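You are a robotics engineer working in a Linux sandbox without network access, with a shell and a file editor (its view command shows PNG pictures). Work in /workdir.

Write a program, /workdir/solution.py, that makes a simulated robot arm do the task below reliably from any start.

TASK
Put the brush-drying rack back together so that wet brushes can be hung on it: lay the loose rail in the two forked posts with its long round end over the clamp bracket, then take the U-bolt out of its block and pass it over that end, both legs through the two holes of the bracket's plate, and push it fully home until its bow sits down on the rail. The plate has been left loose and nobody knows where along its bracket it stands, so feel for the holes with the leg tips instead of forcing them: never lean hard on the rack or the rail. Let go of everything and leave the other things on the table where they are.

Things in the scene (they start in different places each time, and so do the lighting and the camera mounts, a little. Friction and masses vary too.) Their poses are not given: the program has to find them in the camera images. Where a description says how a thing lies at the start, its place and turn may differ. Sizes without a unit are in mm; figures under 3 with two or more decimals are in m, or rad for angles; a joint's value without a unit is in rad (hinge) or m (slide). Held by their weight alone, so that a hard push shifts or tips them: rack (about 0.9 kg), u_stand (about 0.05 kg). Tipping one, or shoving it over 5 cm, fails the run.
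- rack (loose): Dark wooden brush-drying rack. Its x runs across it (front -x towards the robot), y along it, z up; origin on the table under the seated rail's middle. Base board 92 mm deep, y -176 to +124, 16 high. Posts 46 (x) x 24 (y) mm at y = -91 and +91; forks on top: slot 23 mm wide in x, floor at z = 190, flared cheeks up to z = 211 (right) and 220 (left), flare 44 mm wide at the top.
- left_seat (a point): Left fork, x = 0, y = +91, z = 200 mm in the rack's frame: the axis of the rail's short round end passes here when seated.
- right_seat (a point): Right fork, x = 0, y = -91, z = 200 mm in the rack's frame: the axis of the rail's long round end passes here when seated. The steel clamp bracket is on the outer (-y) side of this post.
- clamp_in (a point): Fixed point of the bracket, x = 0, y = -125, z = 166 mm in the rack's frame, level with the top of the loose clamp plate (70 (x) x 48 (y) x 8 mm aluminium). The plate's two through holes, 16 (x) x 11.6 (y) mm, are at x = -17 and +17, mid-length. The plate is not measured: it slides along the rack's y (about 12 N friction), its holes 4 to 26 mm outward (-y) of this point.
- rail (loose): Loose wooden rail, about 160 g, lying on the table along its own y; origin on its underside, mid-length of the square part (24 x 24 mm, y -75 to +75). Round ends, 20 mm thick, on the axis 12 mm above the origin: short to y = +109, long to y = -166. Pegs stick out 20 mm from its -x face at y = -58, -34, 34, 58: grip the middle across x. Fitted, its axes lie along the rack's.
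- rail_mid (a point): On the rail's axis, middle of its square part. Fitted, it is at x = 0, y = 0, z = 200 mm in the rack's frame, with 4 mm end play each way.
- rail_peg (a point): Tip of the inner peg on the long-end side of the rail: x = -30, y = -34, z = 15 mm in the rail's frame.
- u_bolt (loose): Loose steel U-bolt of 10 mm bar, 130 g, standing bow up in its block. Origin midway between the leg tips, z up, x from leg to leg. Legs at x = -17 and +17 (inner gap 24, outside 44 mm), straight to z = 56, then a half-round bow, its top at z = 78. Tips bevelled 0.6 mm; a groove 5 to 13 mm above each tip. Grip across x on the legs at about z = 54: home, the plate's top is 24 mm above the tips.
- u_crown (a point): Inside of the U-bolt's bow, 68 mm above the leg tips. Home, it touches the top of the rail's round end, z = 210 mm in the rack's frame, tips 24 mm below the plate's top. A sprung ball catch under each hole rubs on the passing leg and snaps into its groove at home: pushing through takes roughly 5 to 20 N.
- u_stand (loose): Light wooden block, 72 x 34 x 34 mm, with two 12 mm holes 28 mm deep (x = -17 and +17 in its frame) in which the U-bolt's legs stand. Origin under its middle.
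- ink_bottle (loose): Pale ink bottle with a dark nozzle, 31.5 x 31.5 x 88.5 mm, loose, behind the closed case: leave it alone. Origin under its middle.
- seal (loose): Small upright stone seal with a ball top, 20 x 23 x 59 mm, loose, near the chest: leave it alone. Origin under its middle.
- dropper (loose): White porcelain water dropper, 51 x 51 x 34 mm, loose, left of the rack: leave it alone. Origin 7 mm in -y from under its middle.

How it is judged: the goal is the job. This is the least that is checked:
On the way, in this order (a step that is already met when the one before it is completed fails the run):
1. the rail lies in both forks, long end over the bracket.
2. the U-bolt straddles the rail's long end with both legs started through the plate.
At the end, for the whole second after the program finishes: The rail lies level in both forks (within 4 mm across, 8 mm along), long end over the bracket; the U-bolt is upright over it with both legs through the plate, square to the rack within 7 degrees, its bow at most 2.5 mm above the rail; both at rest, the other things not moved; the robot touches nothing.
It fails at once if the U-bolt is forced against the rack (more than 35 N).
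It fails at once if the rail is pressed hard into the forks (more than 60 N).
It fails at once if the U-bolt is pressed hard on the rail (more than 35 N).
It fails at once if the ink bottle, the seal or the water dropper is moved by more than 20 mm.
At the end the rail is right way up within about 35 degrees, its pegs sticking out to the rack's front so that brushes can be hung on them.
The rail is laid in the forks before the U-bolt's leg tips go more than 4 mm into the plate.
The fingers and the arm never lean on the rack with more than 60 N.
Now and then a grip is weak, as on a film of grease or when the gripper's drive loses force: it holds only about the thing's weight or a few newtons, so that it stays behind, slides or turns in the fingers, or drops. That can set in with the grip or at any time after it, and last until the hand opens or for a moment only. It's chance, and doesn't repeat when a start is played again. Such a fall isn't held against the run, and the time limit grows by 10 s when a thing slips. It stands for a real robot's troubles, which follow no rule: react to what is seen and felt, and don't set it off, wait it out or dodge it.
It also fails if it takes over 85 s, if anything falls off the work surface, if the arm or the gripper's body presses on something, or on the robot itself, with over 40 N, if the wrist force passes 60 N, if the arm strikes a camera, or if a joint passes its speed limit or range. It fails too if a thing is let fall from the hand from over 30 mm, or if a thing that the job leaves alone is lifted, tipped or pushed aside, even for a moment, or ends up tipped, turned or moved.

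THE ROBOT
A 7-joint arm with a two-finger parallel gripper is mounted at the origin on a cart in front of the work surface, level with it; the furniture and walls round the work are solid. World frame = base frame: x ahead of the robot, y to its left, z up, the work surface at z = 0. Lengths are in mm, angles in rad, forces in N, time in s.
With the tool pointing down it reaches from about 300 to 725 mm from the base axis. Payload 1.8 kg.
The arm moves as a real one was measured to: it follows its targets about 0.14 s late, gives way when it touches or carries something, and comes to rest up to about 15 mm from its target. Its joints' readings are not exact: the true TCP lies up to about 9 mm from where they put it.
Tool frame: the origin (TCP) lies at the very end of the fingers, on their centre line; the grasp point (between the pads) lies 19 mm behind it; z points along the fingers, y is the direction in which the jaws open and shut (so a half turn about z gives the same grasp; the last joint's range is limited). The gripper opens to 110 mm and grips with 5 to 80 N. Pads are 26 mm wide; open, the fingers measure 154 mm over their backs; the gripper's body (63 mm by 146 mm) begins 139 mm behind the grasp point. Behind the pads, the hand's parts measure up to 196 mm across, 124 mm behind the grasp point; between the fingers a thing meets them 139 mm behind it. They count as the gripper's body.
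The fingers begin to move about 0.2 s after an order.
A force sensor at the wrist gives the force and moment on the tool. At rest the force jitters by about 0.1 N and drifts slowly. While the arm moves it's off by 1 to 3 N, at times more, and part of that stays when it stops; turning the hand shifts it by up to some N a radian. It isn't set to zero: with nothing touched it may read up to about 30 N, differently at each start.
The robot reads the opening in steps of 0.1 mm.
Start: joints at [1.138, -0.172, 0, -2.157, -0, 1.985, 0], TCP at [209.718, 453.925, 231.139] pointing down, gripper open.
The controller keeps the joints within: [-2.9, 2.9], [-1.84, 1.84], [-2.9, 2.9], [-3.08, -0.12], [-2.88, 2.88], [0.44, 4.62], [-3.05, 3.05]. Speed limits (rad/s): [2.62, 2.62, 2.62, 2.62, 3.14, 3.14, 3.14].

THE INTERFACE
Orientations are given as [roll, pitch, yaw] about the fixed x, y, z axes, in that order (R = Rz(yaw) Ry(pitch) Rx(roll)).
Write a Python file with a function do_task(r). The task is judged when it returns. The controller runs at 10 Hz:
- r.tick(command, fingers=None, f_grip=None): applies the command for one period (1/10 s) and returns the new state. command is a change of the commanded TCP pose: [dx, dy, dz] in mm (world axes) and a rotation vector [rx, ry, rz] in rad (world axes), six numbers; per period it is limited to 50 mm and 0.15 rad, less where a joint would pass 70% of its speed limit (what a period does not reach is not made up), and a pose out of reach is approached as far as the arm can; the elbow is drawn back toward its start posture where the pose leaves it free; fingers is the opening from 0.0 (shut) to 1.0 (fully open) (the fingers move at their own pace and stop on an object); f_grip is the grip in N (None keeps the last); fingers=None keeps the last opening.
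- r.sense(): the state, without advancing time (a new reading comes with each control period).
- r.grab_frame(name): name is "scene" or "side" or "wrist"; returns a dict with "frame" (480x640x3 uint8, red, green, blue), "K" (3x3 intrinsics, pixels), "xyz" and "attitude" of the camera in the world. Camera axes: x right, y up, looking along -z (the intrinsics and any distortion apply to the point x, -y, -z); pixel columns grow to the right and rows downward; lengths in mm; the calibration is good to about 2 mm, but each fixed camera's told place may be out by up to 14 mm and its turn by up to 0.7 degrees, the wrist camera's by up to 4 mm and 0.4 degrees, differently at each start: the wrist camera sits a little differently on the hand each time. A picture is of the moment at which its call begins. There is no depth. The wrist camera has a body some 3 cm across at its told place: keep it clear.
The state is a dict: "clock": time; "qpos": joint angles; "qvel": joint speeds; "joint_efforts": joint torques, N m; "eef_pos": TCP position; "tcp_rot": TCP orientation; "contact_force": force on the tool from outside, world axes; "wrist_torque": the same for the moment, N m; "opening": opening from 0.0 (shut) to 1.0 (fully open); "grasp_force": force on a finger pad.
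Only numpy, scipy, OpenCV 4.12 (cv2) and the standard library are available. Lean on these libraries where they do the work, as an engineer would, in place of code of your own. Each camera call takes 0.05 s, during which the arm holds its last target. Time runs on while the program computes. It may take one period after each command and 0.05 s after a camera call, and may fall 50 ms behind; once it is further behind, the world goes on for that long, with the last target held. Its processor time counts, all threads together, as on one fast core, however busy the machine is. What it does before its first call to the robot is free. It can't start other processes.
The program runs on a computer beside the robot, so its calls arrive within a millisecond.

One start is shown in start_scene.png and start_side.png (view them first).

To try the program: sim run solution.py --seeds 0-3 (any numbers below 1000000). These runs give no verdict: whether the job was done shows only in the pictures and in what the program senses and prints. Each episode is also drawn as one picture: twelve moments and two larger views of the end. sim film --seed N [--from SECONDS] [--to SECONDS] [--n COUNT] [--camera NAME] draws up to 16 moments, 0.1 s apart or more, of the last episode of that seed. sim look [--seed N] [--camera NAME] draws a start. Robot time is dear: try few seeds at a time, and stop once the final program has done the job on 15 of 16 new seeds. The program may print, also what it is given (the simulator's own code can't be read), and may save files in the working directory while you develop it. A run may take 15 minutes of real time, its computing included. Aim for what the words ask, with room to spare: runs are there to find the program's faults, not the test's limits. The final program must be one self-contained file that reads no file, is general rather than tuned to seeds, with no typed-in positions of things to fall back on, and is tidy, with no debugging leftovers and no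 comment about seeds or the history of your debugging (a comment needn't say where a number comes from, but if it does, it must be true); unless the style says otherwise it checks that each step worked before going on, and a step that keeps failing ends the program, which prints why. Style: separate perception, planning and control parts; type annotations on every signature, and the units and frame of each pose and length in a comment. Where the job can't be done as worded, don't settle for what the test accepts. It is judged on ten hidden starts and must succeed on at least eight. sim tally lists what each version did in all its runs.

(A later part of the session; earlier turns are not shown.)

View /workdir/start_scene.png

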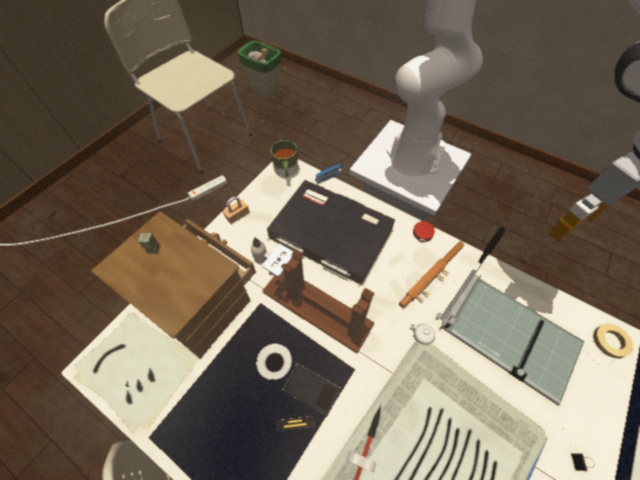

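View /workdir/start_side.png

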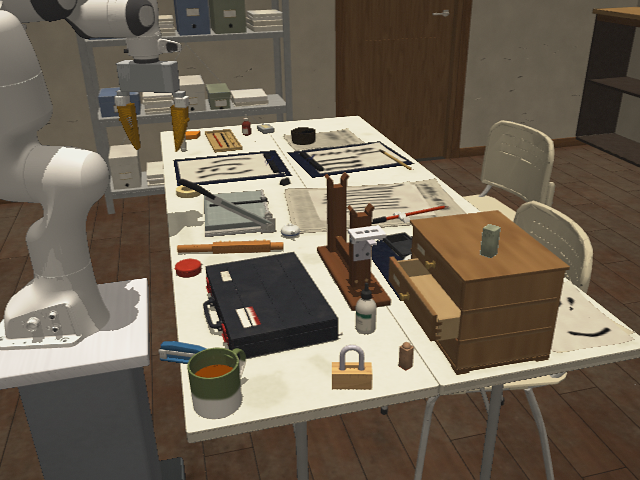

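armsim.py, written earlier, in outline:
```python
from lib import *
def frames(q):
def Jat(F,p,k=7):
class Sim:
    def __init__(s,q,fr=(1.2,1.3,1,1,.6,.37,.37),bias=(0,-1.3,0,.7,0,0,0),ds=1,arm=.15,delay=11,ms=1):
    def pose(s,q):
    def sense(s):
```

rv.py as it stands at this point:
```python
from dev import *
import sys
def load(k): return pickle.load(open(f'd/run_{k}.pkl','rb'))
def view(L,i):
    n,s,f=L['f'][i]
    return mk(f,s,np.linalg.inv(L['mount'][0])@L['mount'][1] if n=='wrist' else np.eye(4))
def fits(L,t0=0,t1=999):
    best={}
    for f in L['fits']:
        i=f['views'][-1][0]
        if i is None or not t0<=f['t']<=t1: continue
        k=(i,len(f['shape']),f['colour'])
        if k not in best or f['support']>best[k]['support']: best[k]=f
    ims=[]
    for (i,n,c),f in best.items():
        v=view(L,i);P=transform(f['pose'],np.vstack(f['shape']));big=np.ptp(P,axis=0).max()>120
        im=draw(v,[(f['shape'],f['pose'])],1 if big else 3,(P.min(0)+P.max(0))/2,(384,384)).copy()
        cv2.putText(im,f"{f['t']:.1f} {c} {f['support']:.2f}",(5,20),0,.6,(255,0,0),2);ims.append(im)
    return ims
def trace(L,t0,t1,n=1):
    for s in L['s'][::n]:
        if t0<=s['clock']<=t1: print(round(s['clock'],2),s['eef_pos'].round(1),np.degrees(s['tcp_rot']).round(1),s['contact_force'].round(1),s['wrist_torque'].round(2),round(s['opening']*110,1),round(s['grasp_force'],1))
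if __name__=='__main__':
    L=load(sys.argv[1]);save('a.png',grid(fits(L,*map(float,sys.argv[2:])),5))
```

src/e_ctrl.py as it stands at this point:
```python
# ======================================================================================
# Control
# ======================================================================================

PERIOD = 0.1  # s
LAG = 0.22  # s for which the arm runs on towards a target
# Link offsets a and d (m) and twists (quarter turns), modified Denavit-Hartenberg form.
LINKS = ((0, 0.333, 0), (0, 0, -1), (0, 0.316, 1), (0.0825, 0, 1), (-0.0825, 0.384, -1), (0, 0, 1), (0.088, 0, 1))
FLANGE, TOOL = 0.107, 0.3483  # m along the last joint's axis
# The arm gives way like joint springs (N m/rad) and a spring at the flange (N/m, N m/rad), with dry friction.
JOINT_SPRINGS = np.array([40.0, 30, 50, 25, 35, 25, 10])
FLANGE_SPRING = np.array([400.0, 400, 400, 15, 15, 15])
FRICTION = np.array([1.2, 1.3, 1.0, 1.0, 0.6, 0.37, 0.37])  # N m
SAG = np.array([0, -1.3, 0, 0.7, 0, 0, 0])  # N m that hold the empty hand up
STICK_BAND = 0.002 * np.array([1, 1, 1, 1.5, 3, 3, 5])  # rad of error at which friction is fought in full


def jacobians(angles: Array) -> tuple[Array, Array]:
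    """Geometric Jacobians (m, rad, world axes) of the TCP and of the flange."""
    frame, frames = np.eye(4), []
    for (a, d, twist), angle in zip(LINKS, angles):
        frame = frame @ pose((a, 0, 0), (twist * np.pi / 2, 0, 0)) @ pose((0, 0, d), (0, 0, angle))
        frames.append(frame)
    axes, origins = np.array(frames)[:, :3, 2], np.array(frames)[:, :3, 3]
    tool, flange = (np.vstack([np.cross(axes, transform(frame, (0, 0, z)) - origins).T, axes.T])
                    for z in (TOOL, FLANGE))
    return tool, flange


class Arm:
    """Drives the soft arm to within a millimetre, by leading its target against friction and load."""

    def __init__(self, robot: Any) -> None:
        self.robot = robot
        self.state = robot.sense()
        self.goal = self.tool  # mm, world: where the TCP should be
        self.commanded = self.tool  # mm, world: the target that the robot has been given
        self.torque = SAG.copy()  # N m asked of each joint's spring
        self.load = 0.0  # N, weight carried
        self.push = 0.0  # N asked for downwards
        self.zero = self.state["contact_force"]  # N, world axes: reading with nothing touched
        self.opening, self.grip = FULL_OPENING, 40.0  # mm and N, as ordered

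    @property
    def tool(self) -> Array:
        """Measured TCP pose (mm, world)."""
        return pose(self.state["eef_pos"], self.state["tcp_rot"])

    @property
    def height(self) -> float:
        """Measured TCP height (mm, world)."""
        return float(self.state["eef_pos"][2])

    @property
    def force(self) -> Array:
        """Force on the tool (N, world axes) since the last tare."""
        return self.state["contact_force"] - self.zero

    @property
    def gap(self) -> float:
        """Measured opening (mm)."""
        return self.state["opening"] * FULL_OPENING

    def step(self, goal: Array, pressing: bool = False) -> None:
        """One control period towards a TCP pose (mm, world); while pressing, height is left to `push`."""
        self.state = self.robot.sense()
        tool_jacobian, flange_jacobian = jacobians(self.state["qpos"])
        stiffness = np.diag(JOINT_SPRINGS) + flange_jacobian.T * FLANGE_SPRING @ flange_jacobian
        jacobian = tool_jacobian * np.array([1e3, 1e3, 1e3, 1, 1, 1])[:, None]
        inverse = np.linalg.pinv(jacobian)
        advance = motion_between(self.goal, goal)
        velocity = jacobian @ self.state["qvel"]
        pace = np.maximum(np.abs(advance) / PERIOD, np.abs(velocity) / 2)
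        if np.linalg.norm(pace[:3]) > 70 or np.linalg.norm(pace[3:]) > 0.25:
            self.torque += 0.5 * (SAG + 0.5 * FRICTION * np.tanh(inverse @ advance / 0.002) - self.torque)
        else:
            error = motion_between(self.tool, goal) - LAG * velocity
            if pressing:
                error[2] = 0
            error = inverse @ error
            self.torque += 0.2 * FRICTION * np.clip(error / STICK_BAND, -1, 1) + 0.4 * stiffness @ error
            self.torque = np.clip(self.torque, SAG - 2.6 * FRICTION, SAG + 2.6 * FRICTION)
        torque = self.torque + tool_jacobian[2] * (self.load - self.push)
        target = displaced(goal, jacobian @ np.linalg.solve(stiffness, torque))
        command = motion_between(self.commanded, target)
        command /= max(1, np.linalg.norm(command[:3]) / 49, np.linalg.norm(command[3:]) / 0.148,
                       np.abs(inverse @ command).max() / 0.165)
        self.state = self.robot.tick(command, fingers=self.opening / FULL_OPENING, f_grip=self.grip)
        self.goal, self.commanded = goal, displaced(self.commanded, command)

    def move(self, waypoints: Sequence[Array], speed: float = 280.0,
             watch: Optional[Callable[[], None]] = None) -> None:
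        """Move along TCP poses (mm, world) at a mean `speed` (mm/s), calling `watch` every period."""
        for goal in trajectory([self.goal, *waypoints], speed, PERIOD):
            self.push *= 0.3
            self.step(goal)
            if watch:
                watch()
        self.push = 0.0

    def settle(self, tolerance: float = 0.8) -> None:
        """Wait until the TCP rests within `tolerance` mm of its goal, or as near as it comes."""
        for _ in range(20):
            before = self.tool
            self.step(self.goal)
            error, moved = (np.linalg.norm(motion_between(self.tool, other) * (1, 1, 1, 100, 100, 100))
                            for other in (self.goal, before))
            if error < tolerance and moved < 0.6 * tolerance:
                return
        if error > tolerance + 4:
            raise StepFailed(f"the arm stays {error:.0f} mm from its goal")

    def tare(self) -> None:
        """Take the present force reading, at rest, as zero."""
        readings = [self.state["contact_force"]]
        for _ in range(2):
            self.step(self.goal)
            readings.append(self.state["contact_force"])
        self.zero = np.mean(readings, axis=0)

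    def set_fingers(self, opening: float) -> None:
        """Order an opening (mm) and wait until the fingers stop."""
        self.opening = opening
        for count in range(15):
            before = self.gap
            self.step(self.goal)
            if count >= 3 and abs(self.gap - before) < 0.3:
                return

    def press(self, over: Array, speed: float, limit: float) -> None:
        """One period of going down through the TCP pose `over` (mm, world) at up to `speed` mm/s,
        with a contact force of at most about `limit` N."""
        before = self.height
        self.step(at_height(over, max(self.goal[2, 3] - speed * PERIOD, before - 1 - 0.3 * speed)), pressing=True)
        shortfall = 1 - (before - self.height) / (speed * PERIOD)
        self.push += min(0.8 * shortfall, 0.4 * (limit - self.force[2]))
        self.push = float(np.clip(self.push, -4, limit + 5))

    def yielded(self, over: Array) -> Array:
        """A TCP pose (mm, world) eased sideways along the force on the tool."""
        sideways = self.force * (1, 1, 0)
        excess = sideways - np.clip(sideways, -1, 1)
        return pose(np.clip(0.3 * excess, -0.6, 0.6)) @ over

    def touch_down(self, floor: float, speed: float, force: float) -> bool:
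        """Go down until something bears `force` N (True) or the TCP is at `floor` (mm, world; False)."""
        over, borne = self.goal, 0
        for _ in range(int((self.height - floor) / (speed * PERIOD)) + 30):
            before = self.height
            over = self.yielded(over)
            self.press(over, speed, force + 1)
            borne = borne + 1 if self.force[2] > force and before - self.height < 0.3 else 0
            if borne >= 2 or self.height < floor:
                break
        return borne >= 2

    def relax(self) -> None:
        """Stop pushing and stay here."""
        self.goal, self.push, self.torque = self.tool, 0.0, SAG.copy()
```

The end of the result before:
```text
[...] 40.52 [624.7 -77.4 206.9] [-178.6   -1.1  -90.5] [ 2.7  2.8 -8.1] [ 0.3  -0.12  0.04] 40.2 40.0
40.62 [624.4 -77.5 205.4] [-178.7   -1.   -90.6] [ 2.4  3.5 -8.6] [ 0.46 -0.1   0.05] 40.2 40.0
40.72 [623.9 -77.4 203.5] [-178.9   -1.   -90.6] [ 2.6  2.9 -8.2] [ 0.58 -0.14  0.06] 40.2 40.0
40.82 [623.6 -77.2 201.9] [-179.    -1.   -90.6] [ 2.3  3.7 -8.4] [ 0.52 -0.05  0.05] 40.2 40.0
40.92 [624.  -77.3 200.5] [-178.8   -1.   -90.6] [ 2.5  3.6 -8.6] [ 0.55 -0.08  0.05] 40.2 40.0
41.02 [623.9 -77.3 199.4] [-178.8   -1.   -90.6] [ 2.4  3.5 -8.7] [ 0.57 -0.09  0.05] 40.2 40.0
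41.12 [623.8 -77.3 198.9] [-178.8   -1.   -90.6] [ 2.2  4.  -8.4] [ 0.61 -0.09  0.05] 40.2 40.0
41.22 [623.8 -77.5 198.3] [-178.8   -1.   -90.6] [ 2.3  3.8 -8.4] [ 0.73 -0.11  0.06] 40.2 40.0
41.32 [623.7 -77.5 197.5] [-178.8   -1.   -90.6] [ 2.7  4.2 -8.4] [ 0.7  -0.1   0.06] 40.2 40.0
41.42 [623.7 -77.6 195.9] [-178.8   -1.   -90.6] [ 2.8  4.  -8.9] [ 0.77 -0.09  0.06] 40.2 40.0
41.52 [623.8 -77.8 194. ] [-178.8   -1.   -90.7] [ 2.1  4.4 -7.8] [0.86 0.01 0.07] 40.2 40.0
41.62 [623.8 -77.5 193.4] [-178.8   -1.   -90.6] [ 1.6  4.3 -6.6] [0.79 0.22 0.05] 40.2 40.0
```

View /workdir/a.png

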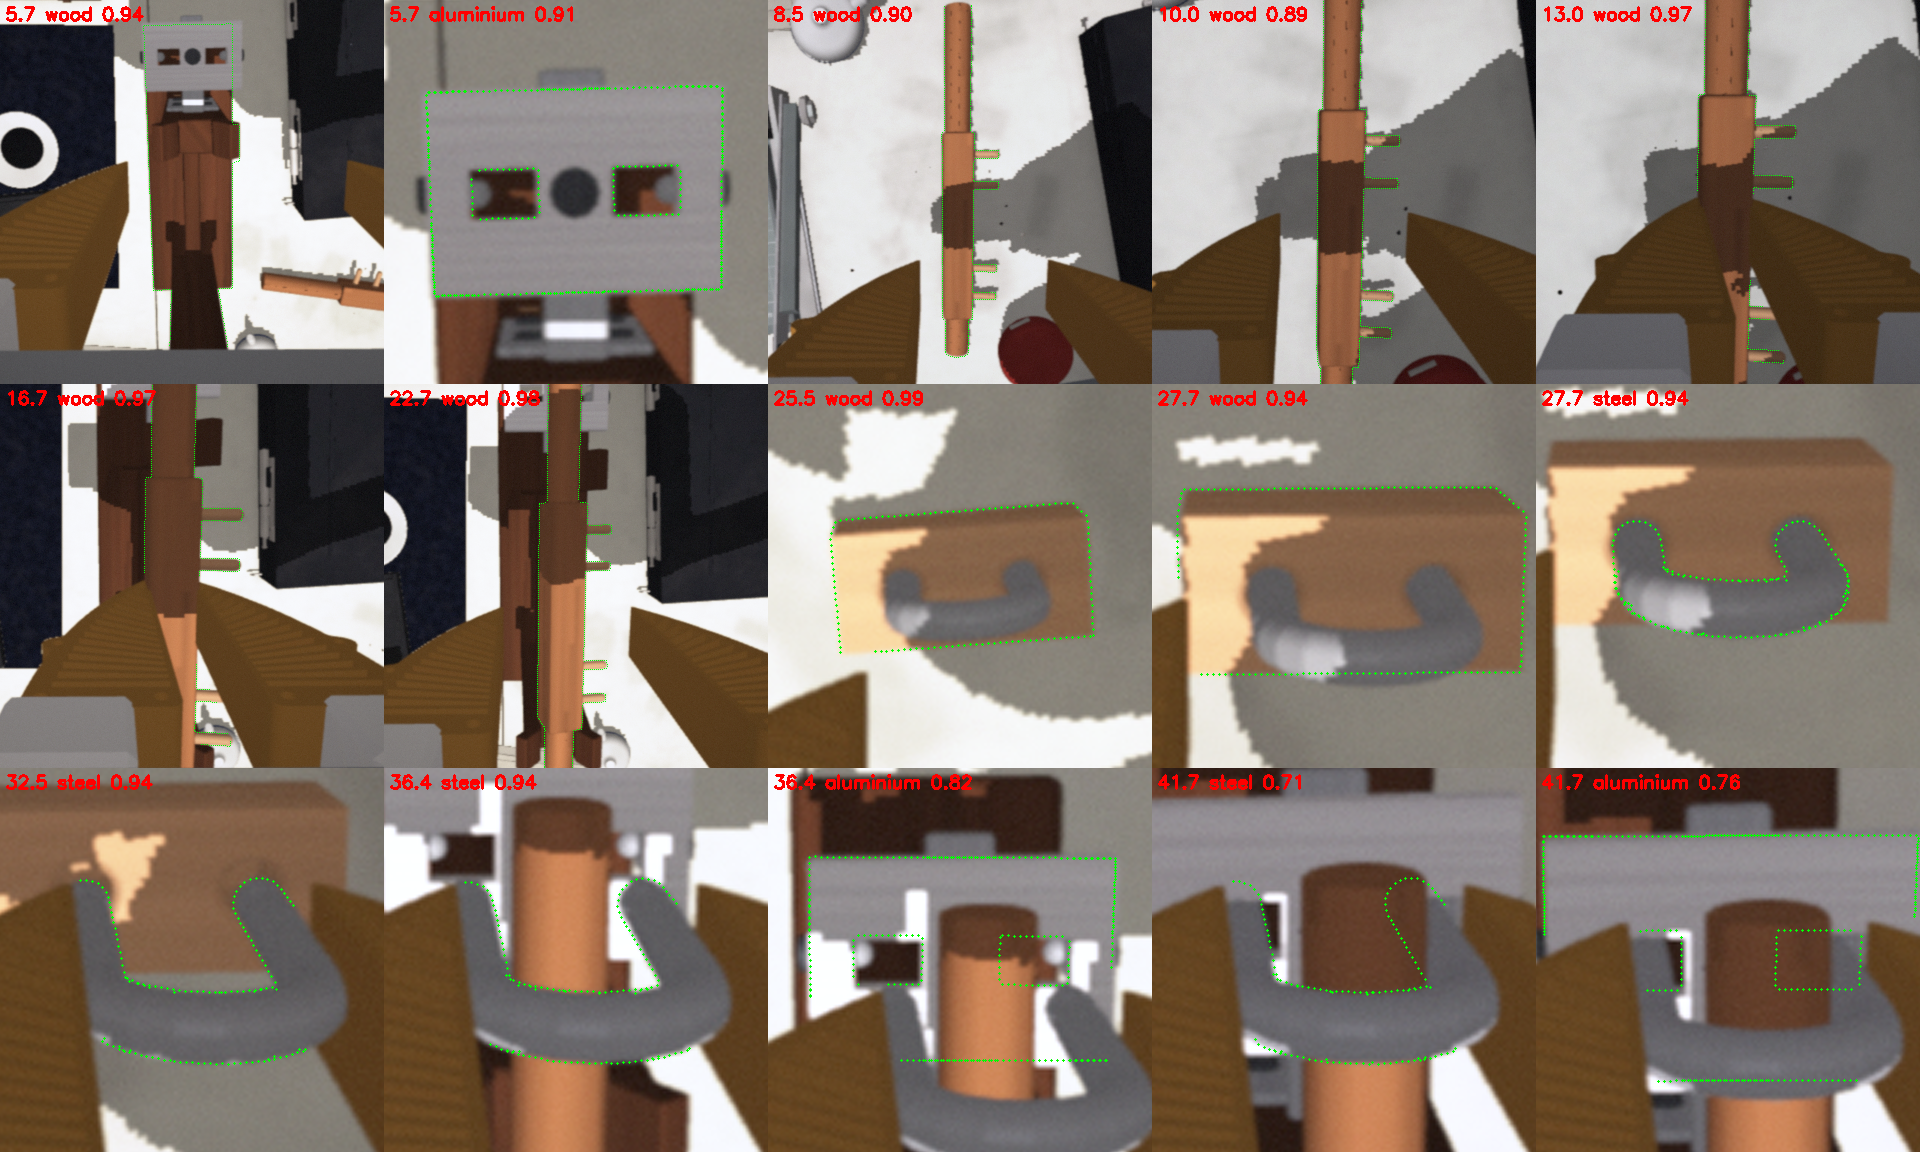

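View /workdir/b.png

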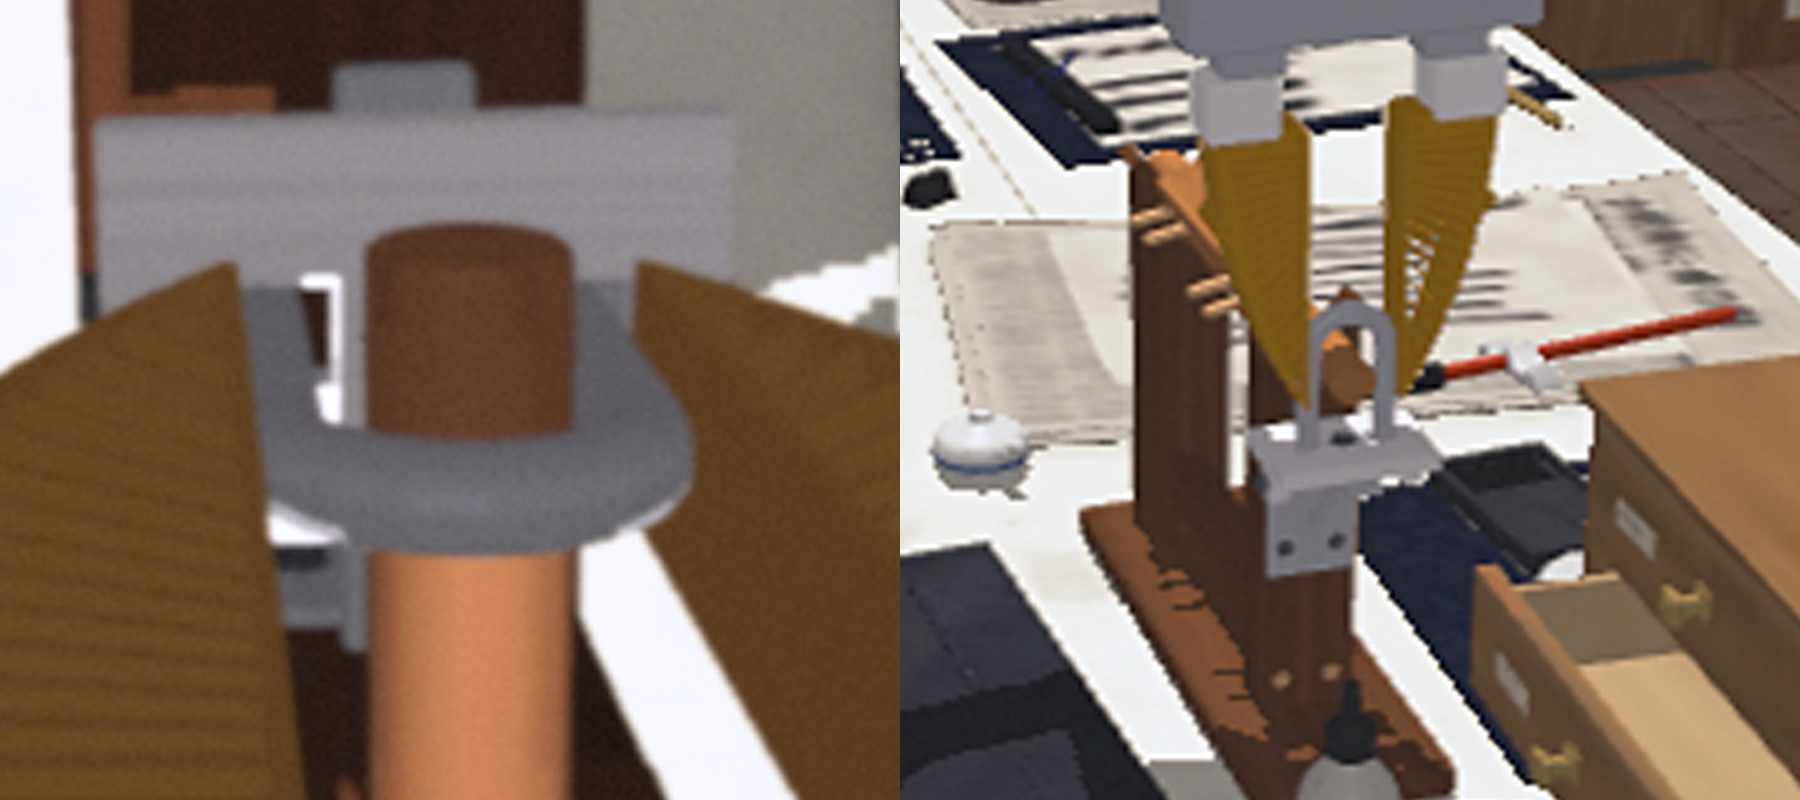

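```bash
cd /workdir; cat > t3.py <<'E'
import os
os.environ['OPENBLAS_NUM_THREADS']='1'
from armsim import *
from multiprocessing import Pool
L=pickle.load(open('d/run_887.71.pkl','rb'));S_=L['s']
t=np.array([s['clock'] for s in S_]);q=np.array([s['qpos'] for s in S_]);v=np.array([s['qvel'] for s in S_]);P=np.array([s['eef_pos'] for s in S_])
m=np.where((t>17.6)&(t<19.5))[0]
def f(a):
    S=Sim(L['f'][0][1]['qpos'],ds=a[0],delay=a[1],arm=a[2],ms=a[3]);O=np.array([S.tick(s['cmd'])['eef_pos'] for s in S_[:m[-1]+1]])
    return np.r_[a,(O-P[:len(O)]).std(0),(O[m,1]-P[m,1]).std(),O[m,1].std(),P[m,1].std()]
if __name__=='__main__':
    y=q[:,0]+q[:,2];w=v[:,0]+v[:,2]
    print(np.linalg.lstsq(np.c_[y[m+1]-y[m],y[m]-y[m-1]]*10,w[m],rcond=None)[0],q[m[0]],q[m[-1]])
    R=np.array(Pool(4).map(f,[(ds,d,a,ms) for ds in (.7,.85,1) for d in (10,14,18) for a in (.1,.3) for ms in (1,1.3)]))
    print(R[np.argsort(R[:,4:7].sum(1))][:10])
E
python3 t3.py; cat > t4.py <<'E'
from rv import *
L=load('887.71')
log,fr=pickle.load(open('d/p1.pkl','rb'));corr=np.linalg.inv(L['mount'][0])@L['mount'][1]
V=[view(L,3),view(L,4)]+[mk(fr[k]['wrist'],fr[k]['s'],corr) for k in ('rack330','rack240','plate260')]
g=pose((625.4,69.5,3),(0,-.018,.009))
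for ch in (0,1,2,3):
  R=[np.vstack([box((-46,46),(-176,124),(ch,16-ch)),box((-46+ch,46-ch),(-176+ch,124-ch),(0,16))])]+RACK[1:]
  print(ch)
  for vs in [[v] for v in V]+[V[:2]]:
    f=fit_outline(vs,R,wood,g,(15,15,6,.02,.02,.1),placed(BRACKET,g));print(pp(f.pose@pose((0,0,200))),round(f.support,2))
for v in V+[view(L,-3)]:
    f=fit_outline([v],PLATE,aluminium,g@pose((0,-145,166)),(3,3,5,.001,.001,.02));print(pp(f.pose),f.support)
for i in (10,11):
    v=view(L,i);b=pose((440,-312,3),(0,-.018,-.185));f=fit_outline([v],BLOCK,wood,b,(3,3,5,.001,.001,.02),placed(BOLT,b@pose((0,0,6))));print(pp(f.pose),f.support)
for i in (12,13):
  for dz in (1,5):
    v=view(L,i);f=fit_outline([v],BOLT,steel,v.tool@pose((0,0,35),(np.pi,0,-np.pi/2)),(.3,2,dz,.04,.002,.04));print(pp(np.linalg.inv(v.tool)@f.pose),f.support)
E
python3 t4.py
```

```text
[0.69 0.59] [ 0.17  0.19 -0.08 -1.74 -0.    1.96  1.66] [ 0.15  0.19 -0.05 -1.74 -0.01  1.95  1.67]
[[ 1.   14.    0.1   1.    1.8   3.56  2.08  0.48  1.42  1.16]
 [ 1.   14.    0.1   1.3   1.89  3.7   2.17  0.42  1.29  1.16]
 [ 0.85 18.    0.1   1.    2.02  3.71  2.21  0.57  1.59  1.16]
 [ 1.   14.    0.3   1.    2.4   3.56  2.1   0.45  1.39  1.16]
 [ 1.   18.    0.1   1.    1.99  4.22  2.09  0.45  1.42  1.16]
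 [ 1.   14.    0.3   1.3   2.48  3.68  2.58  0.45  1.25  1.16]
 [ 0.85 18.    0.1   1.3   2.24  3.95  2.8   0.65  1.41  1.16]
 [ 0.85 18.    0.3   1.    2.85  3.68  2.6   0.58  1.54  1.16]
 [ 1.   18.    0.1   1.3   2.15  4.43  2.59  0.56  1.29  1.16]
 [ 1.   18.    0.3   1.    2.64  4.25  2.45  0.48  1.39  1.16]]
0
[621.56  71.58 197.5   -0.13  -1.13   0.48] 0.96
[621.44  70.1  197.09   0.25  -1.29   0.36] 0.99
[621.91  72.23 196.98  -0.31  -1.19   0.46] 0.93
[621.11  69.95 201.74  -0.19  -1.16   0.37] 0.94
[621.18  70.37 197.3   -0.45  -1.41   0.55] 0.96
[621.59  71.64 197.6   -0.16  -1.18   0.37] 0.95
1
[621.52  71.07 198.48   0.    -1.14   0.48] 0.97
[621.47  69.83 197.86   0.34  -1.28   0.38] 0.99
[621.92  71.77 197.75  -0.18  -1.18   0.46] 0.93
[621.14  69.31 202.36  -0.02  -1.15   0.39] 0.95
[621.24  70.   198.1   -0.37  -1.38   0.56] 0.97
[621.62  71.18 198.43  -0.03  -1.17   0.38] 0.96
2
[621.58  70.38 199.72   0.16  -1.12   0.47] 0.96
[621.51  69.71 198.64   0.39  -1.27   0.4 ] 0.99
[621.94  71.23 198.58  -0.03  -1.17   0.47] 0.95
[621.14  69.02 202.64   0.1   -1.15   0.42] 0.97
[621.4   69.7  199.05  -0.33  -1.33   0.55] 0.96
[621.64  70.52 199.45   0.13  -1.16   0.4 ] 0.96
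3
[621.58  69.73 200.88   0.32  -1.12   0.47] 0.97
[621.58  69.67 199.54   0.41  -1.24   0.42] 0.99
[621.99  70.6  199.54   0.13  -1.15   0.47] 0.95
[621.13  68.97 202.66   0.2   -1.14   0.43] 0.95
[621.55  69.36 200.04  -0.27  -1.27   0.54] 0.96
[621.67  69.93 200.34   0.28  -1.14   0.42] 0.98
[623.35 -74.71 168.46   0.    -1.03   0.5 ] 0.9651162790697675
[624.15 -75.49 170.63  -0.    -1.03   0.67] 0.9957081545064378
[624.34 -74.57 171.01  -0.01  -1.03   0.76] 0.9767441860465116
[623.48 -74.99 170.45  -0.    -1.03   0.71] 0.9183673469387755
[624.13 -75.37 169.04   0.    -1.03   0.3 ] 0.9316239316239316
[624.68 -76.81 171.41   0.02  -1.03  -0.51] 0.7243243243243244
[ 441.29 -312.4     3.63    0.     -1.03  -10.78] 0.9878048780487805
[ 440.39 -312.22    3.66    0.     -1.03  -10.75] 0.898876404494382
[  -0.16    0.23   35.03 -179.04   -0.    -90.38] 0.9431818181818182
[  -0.23    0.25   35.29 -179.06    0.01  -90.43] 0.9425287356321839
[   0.44    0.01   35.08 -179.48    0.01  -90.73] 0.9
[   0.11    0.07   34.17 -178.96    0.02  -90.76] 0.9545454545454546
```

```bash
cd /workdir; python3 - <<'E'
s=open('src/e_ctrl.py').read()
s=s.replace("self.torque += 0.2 * FRICTION * np.clip(error / STICK_BAND, -1, 1) + 0.4 * stiffness @ error","self.torque += STICK_GAIN * FRICTION * np.clip(error / STICK_BAND, -1, 1) + ERROR_GAIN * (stiffness @ error)")
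s=s.replace("\n\n\ndef jacobians","\nSTICK_GAIN = 0.2\nERROR_GAIN = 0.4\nFF = 0.5\nFP = 0.8\n\n\ndef jacobians").replace("SAG + 0.5 * FRICTION","SAG + FF * FRICTION")
s=s.replace("""        before = self.height
        self.step(at_height""","""        before = self.height
        if not self.pressing:
            sinking = -np.linalg.pinv(jacobians(self.state["qpos"])[0])[:, 2]
            share = np.tanh(np.abs(sinking) / 0.5)
            self.torque += share * (SAG + FP * FRICTION * np.sign(sinking) - self.torque)
        self.step(at_height""").replace("        self.goal, self.commanded = goal, displaced(self.commanded, command)","        self.goal, self.commanded, self.pressing = goal, displaced(self.commanded, command), pressing").replace("        self.zero = self.state[","        self.pressing = False\n        self.zero = self.state[",1)
open('src/e_ctrl.py','w').write(s)
E
cat > tune.py <<'E'
import os
os.environ['OPENBLAS_NUM_THREADS']='1'
from armsim import Sim
from multiprocessing import Pool
exec(''.join(open('src/'+f).read() for f in ('a_geom.py','d_plan.py','e_ctrl.py')))
def setp(P):
    g=globals();lat=np.array([1,0,1,0,0,0,0],bool)
    g.update(LAG=P[0],FF=P[1],STICK_GAIN=np.where(lat,P[2],P[3]),ERROR_GAIN=np.where([1,0,1,0,1,0,1],P[4],P[5]),STICK_BAND=P[6]*1e-3*np.array([1,1,1,1.5,3,3,5]),FP=P[7])
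def ep(seed,show=False):
    g=np.random.default_rng(seed);np.random.seed(seed)
    q=np.array([[-.1,.2,0,-1.65,0,1.85,1.4],[-.1,.2,0,-1.65,0,1.85,1.4],[.4,.1,.1,-2.4,0,2.5,.6]][seed%3])
    S=Sim(q,fr=FRICTION*g.uniform(.7,1.3,7),bias=SAG+g.normal(0,.25,7)*FRICTION,delay=int(g.integers(14,19)),arm=.12,ms=1.15)
    if seed%2:S.q0=q+np.array([.12,0,-.12,0,0,0,0])
    A=Arm(S);E=[]
    def rec():E.append(motion_between(A.goal,A.tool)*[1,1,1,100,100,100])
    T=pose(A.tool[:3,3]+g.normal(0,40,3),(np.pi,0,yaw_of(A.tool)));A.move([T])
    for i in range(18):A.step(T);rec()
    T=pose(g.normal(0,1.5,3))@T
    for i in range(14):A.step(T);rec()
    for i in range(16):A.press(T,25,3);rec()
    E=np.array(E);E[32:,2]=0
    if show:print(E[::2])
    n=np.linalg.norm(E,axis=1)
    return n[5:10].mean()*.4,n[np.r_[10:18,24:32]].mean(),np.sqrt((n[32:]**2).mean())
def ev(P): setp(P);return np.mean([ep(s) for s in range(12)],0)
if __name__=='__main__':
    g=np.random.default_rng(0);mu=np.log([.25,.5,.08,.15,.2,.3,3,.8]);sd=np.ones(8)*.45;pool=Pool(4)
    print(ev([.22,.5,.2,.2,.4,.4,2,.8]))
    for it in range(4):
        X=mu+sd*g.normal(size=(40,8));X[0]=mu;R=np.array(pool.map(ev,np.exp(X)));o=np.argsort(R.sum(1))[:8];mu=X[o].mean(0);sd=X[o].std(0)+.04
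        print(R[0],R[o[0]],np.exp(mu).round(3).tolist(),sd)
    setp(np.exp(mu));ep(13,True)
E
time python3 tune.py
```

```text
[1.09 1.39 1.31]
[0.96 0.9  0.94] [0.96 0.9  0.94] [0.212, 0.493, 0.077, 0.16, 0.172, 0.249, 2.733, 0.902] [0.2  0.54 0.29 0.31 0.44 0.25 0.39 0.5 ]
[0.94 0.98 0.99] [0.97 0.85 0.88] [0.231, 0.488, 0.081, 0.182, 0.18, 0.187, 2.321, 0.861] [0.15 0.55 0.14 0.17 0.46 0.27 0.31 0.24]
[0.88 1.   0.96] [0.86 0.92 0.93] [0.212, 0.412, 0.077, 0.184, 0.165, 0.177, 2.207, 0.939] [0.11 0.49 0.1  0.18 0.32 0.16 0.23 0.16]
[0.87 1.01 0.93] [0.83 0.96 0.83] [0.213, 0.488, 0.076, 0.209, 0.154, 0.183, 2.056, 1.044] [0.11 0.48 0.12 0.13 0.28 0.16 0.25 0.13]
[[ 0.5  -1.61 -6.58 -0.43  1.17 -0.52]
 [ 0.7  -1.17 -4.55 -0.29  0.83 -0.59]
 [ 2.34 -0.42  1.47 -0.08 -0.19 -0.21]
 [ 1.05 -0.73  0.8  -0.05 -0.01 -0.18]
 [-1.01 -0.59 -1.43  0.07  0.42 -0.18]
 [-0.43 -0.23  0.33 -0.02  0.08 -0.1 ]
 [-0.27  0.1   0.97  0.03 -0.05 -0.03]
 [-0.38 -0.16  0.68 -0.   -0.05 -0.07]
 [-0.35  0.02  0.7   0.03 -0.06 -0.11]
 [-2.84  0.47 -1.28  0.03 -0.06 -0.05]
 [-1.91  0.36 -0.4   0.07 -0.27 -0.05]
 [ 1.21 -0.14  0.28 -0.05 -0.57  0.  ]
 [ 1.61 -0.16 -0.45 -0.09 -0.47  0.01]
 [ 0.42 -0.21 -0.58 -0.04 -0.13 -0.04]
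 [ 0.26 -0.47 -0.38  0.   -0.08 -0.03]
 [ 0.31 -0.32 -0.19 -0.03 -0.07  0.01]
 [ 0.2   0.08  0.   -0.04 -0.02  0.06]
 [-1.25  0.68  0.    0.18  0.13  0.02]
 [-0.38  0.21  0.    0.08  0.26  0.02]
 [ 0.8   0.18  0.   -0.01 -0.08  0.02]
 [-0.87  0.63  0.    0.07  0.09  0.05]
 [-0.19  0.06  0.    0.05  0.15  0.07]
 [ 0.09 -0.05  0.    0.01  0.02  0.03]
 [-0.76  0.54  0.    0.06 -0.03  0.01]]

real	1m59.707s
user	6m29.933s
sys	0m0.145s
```

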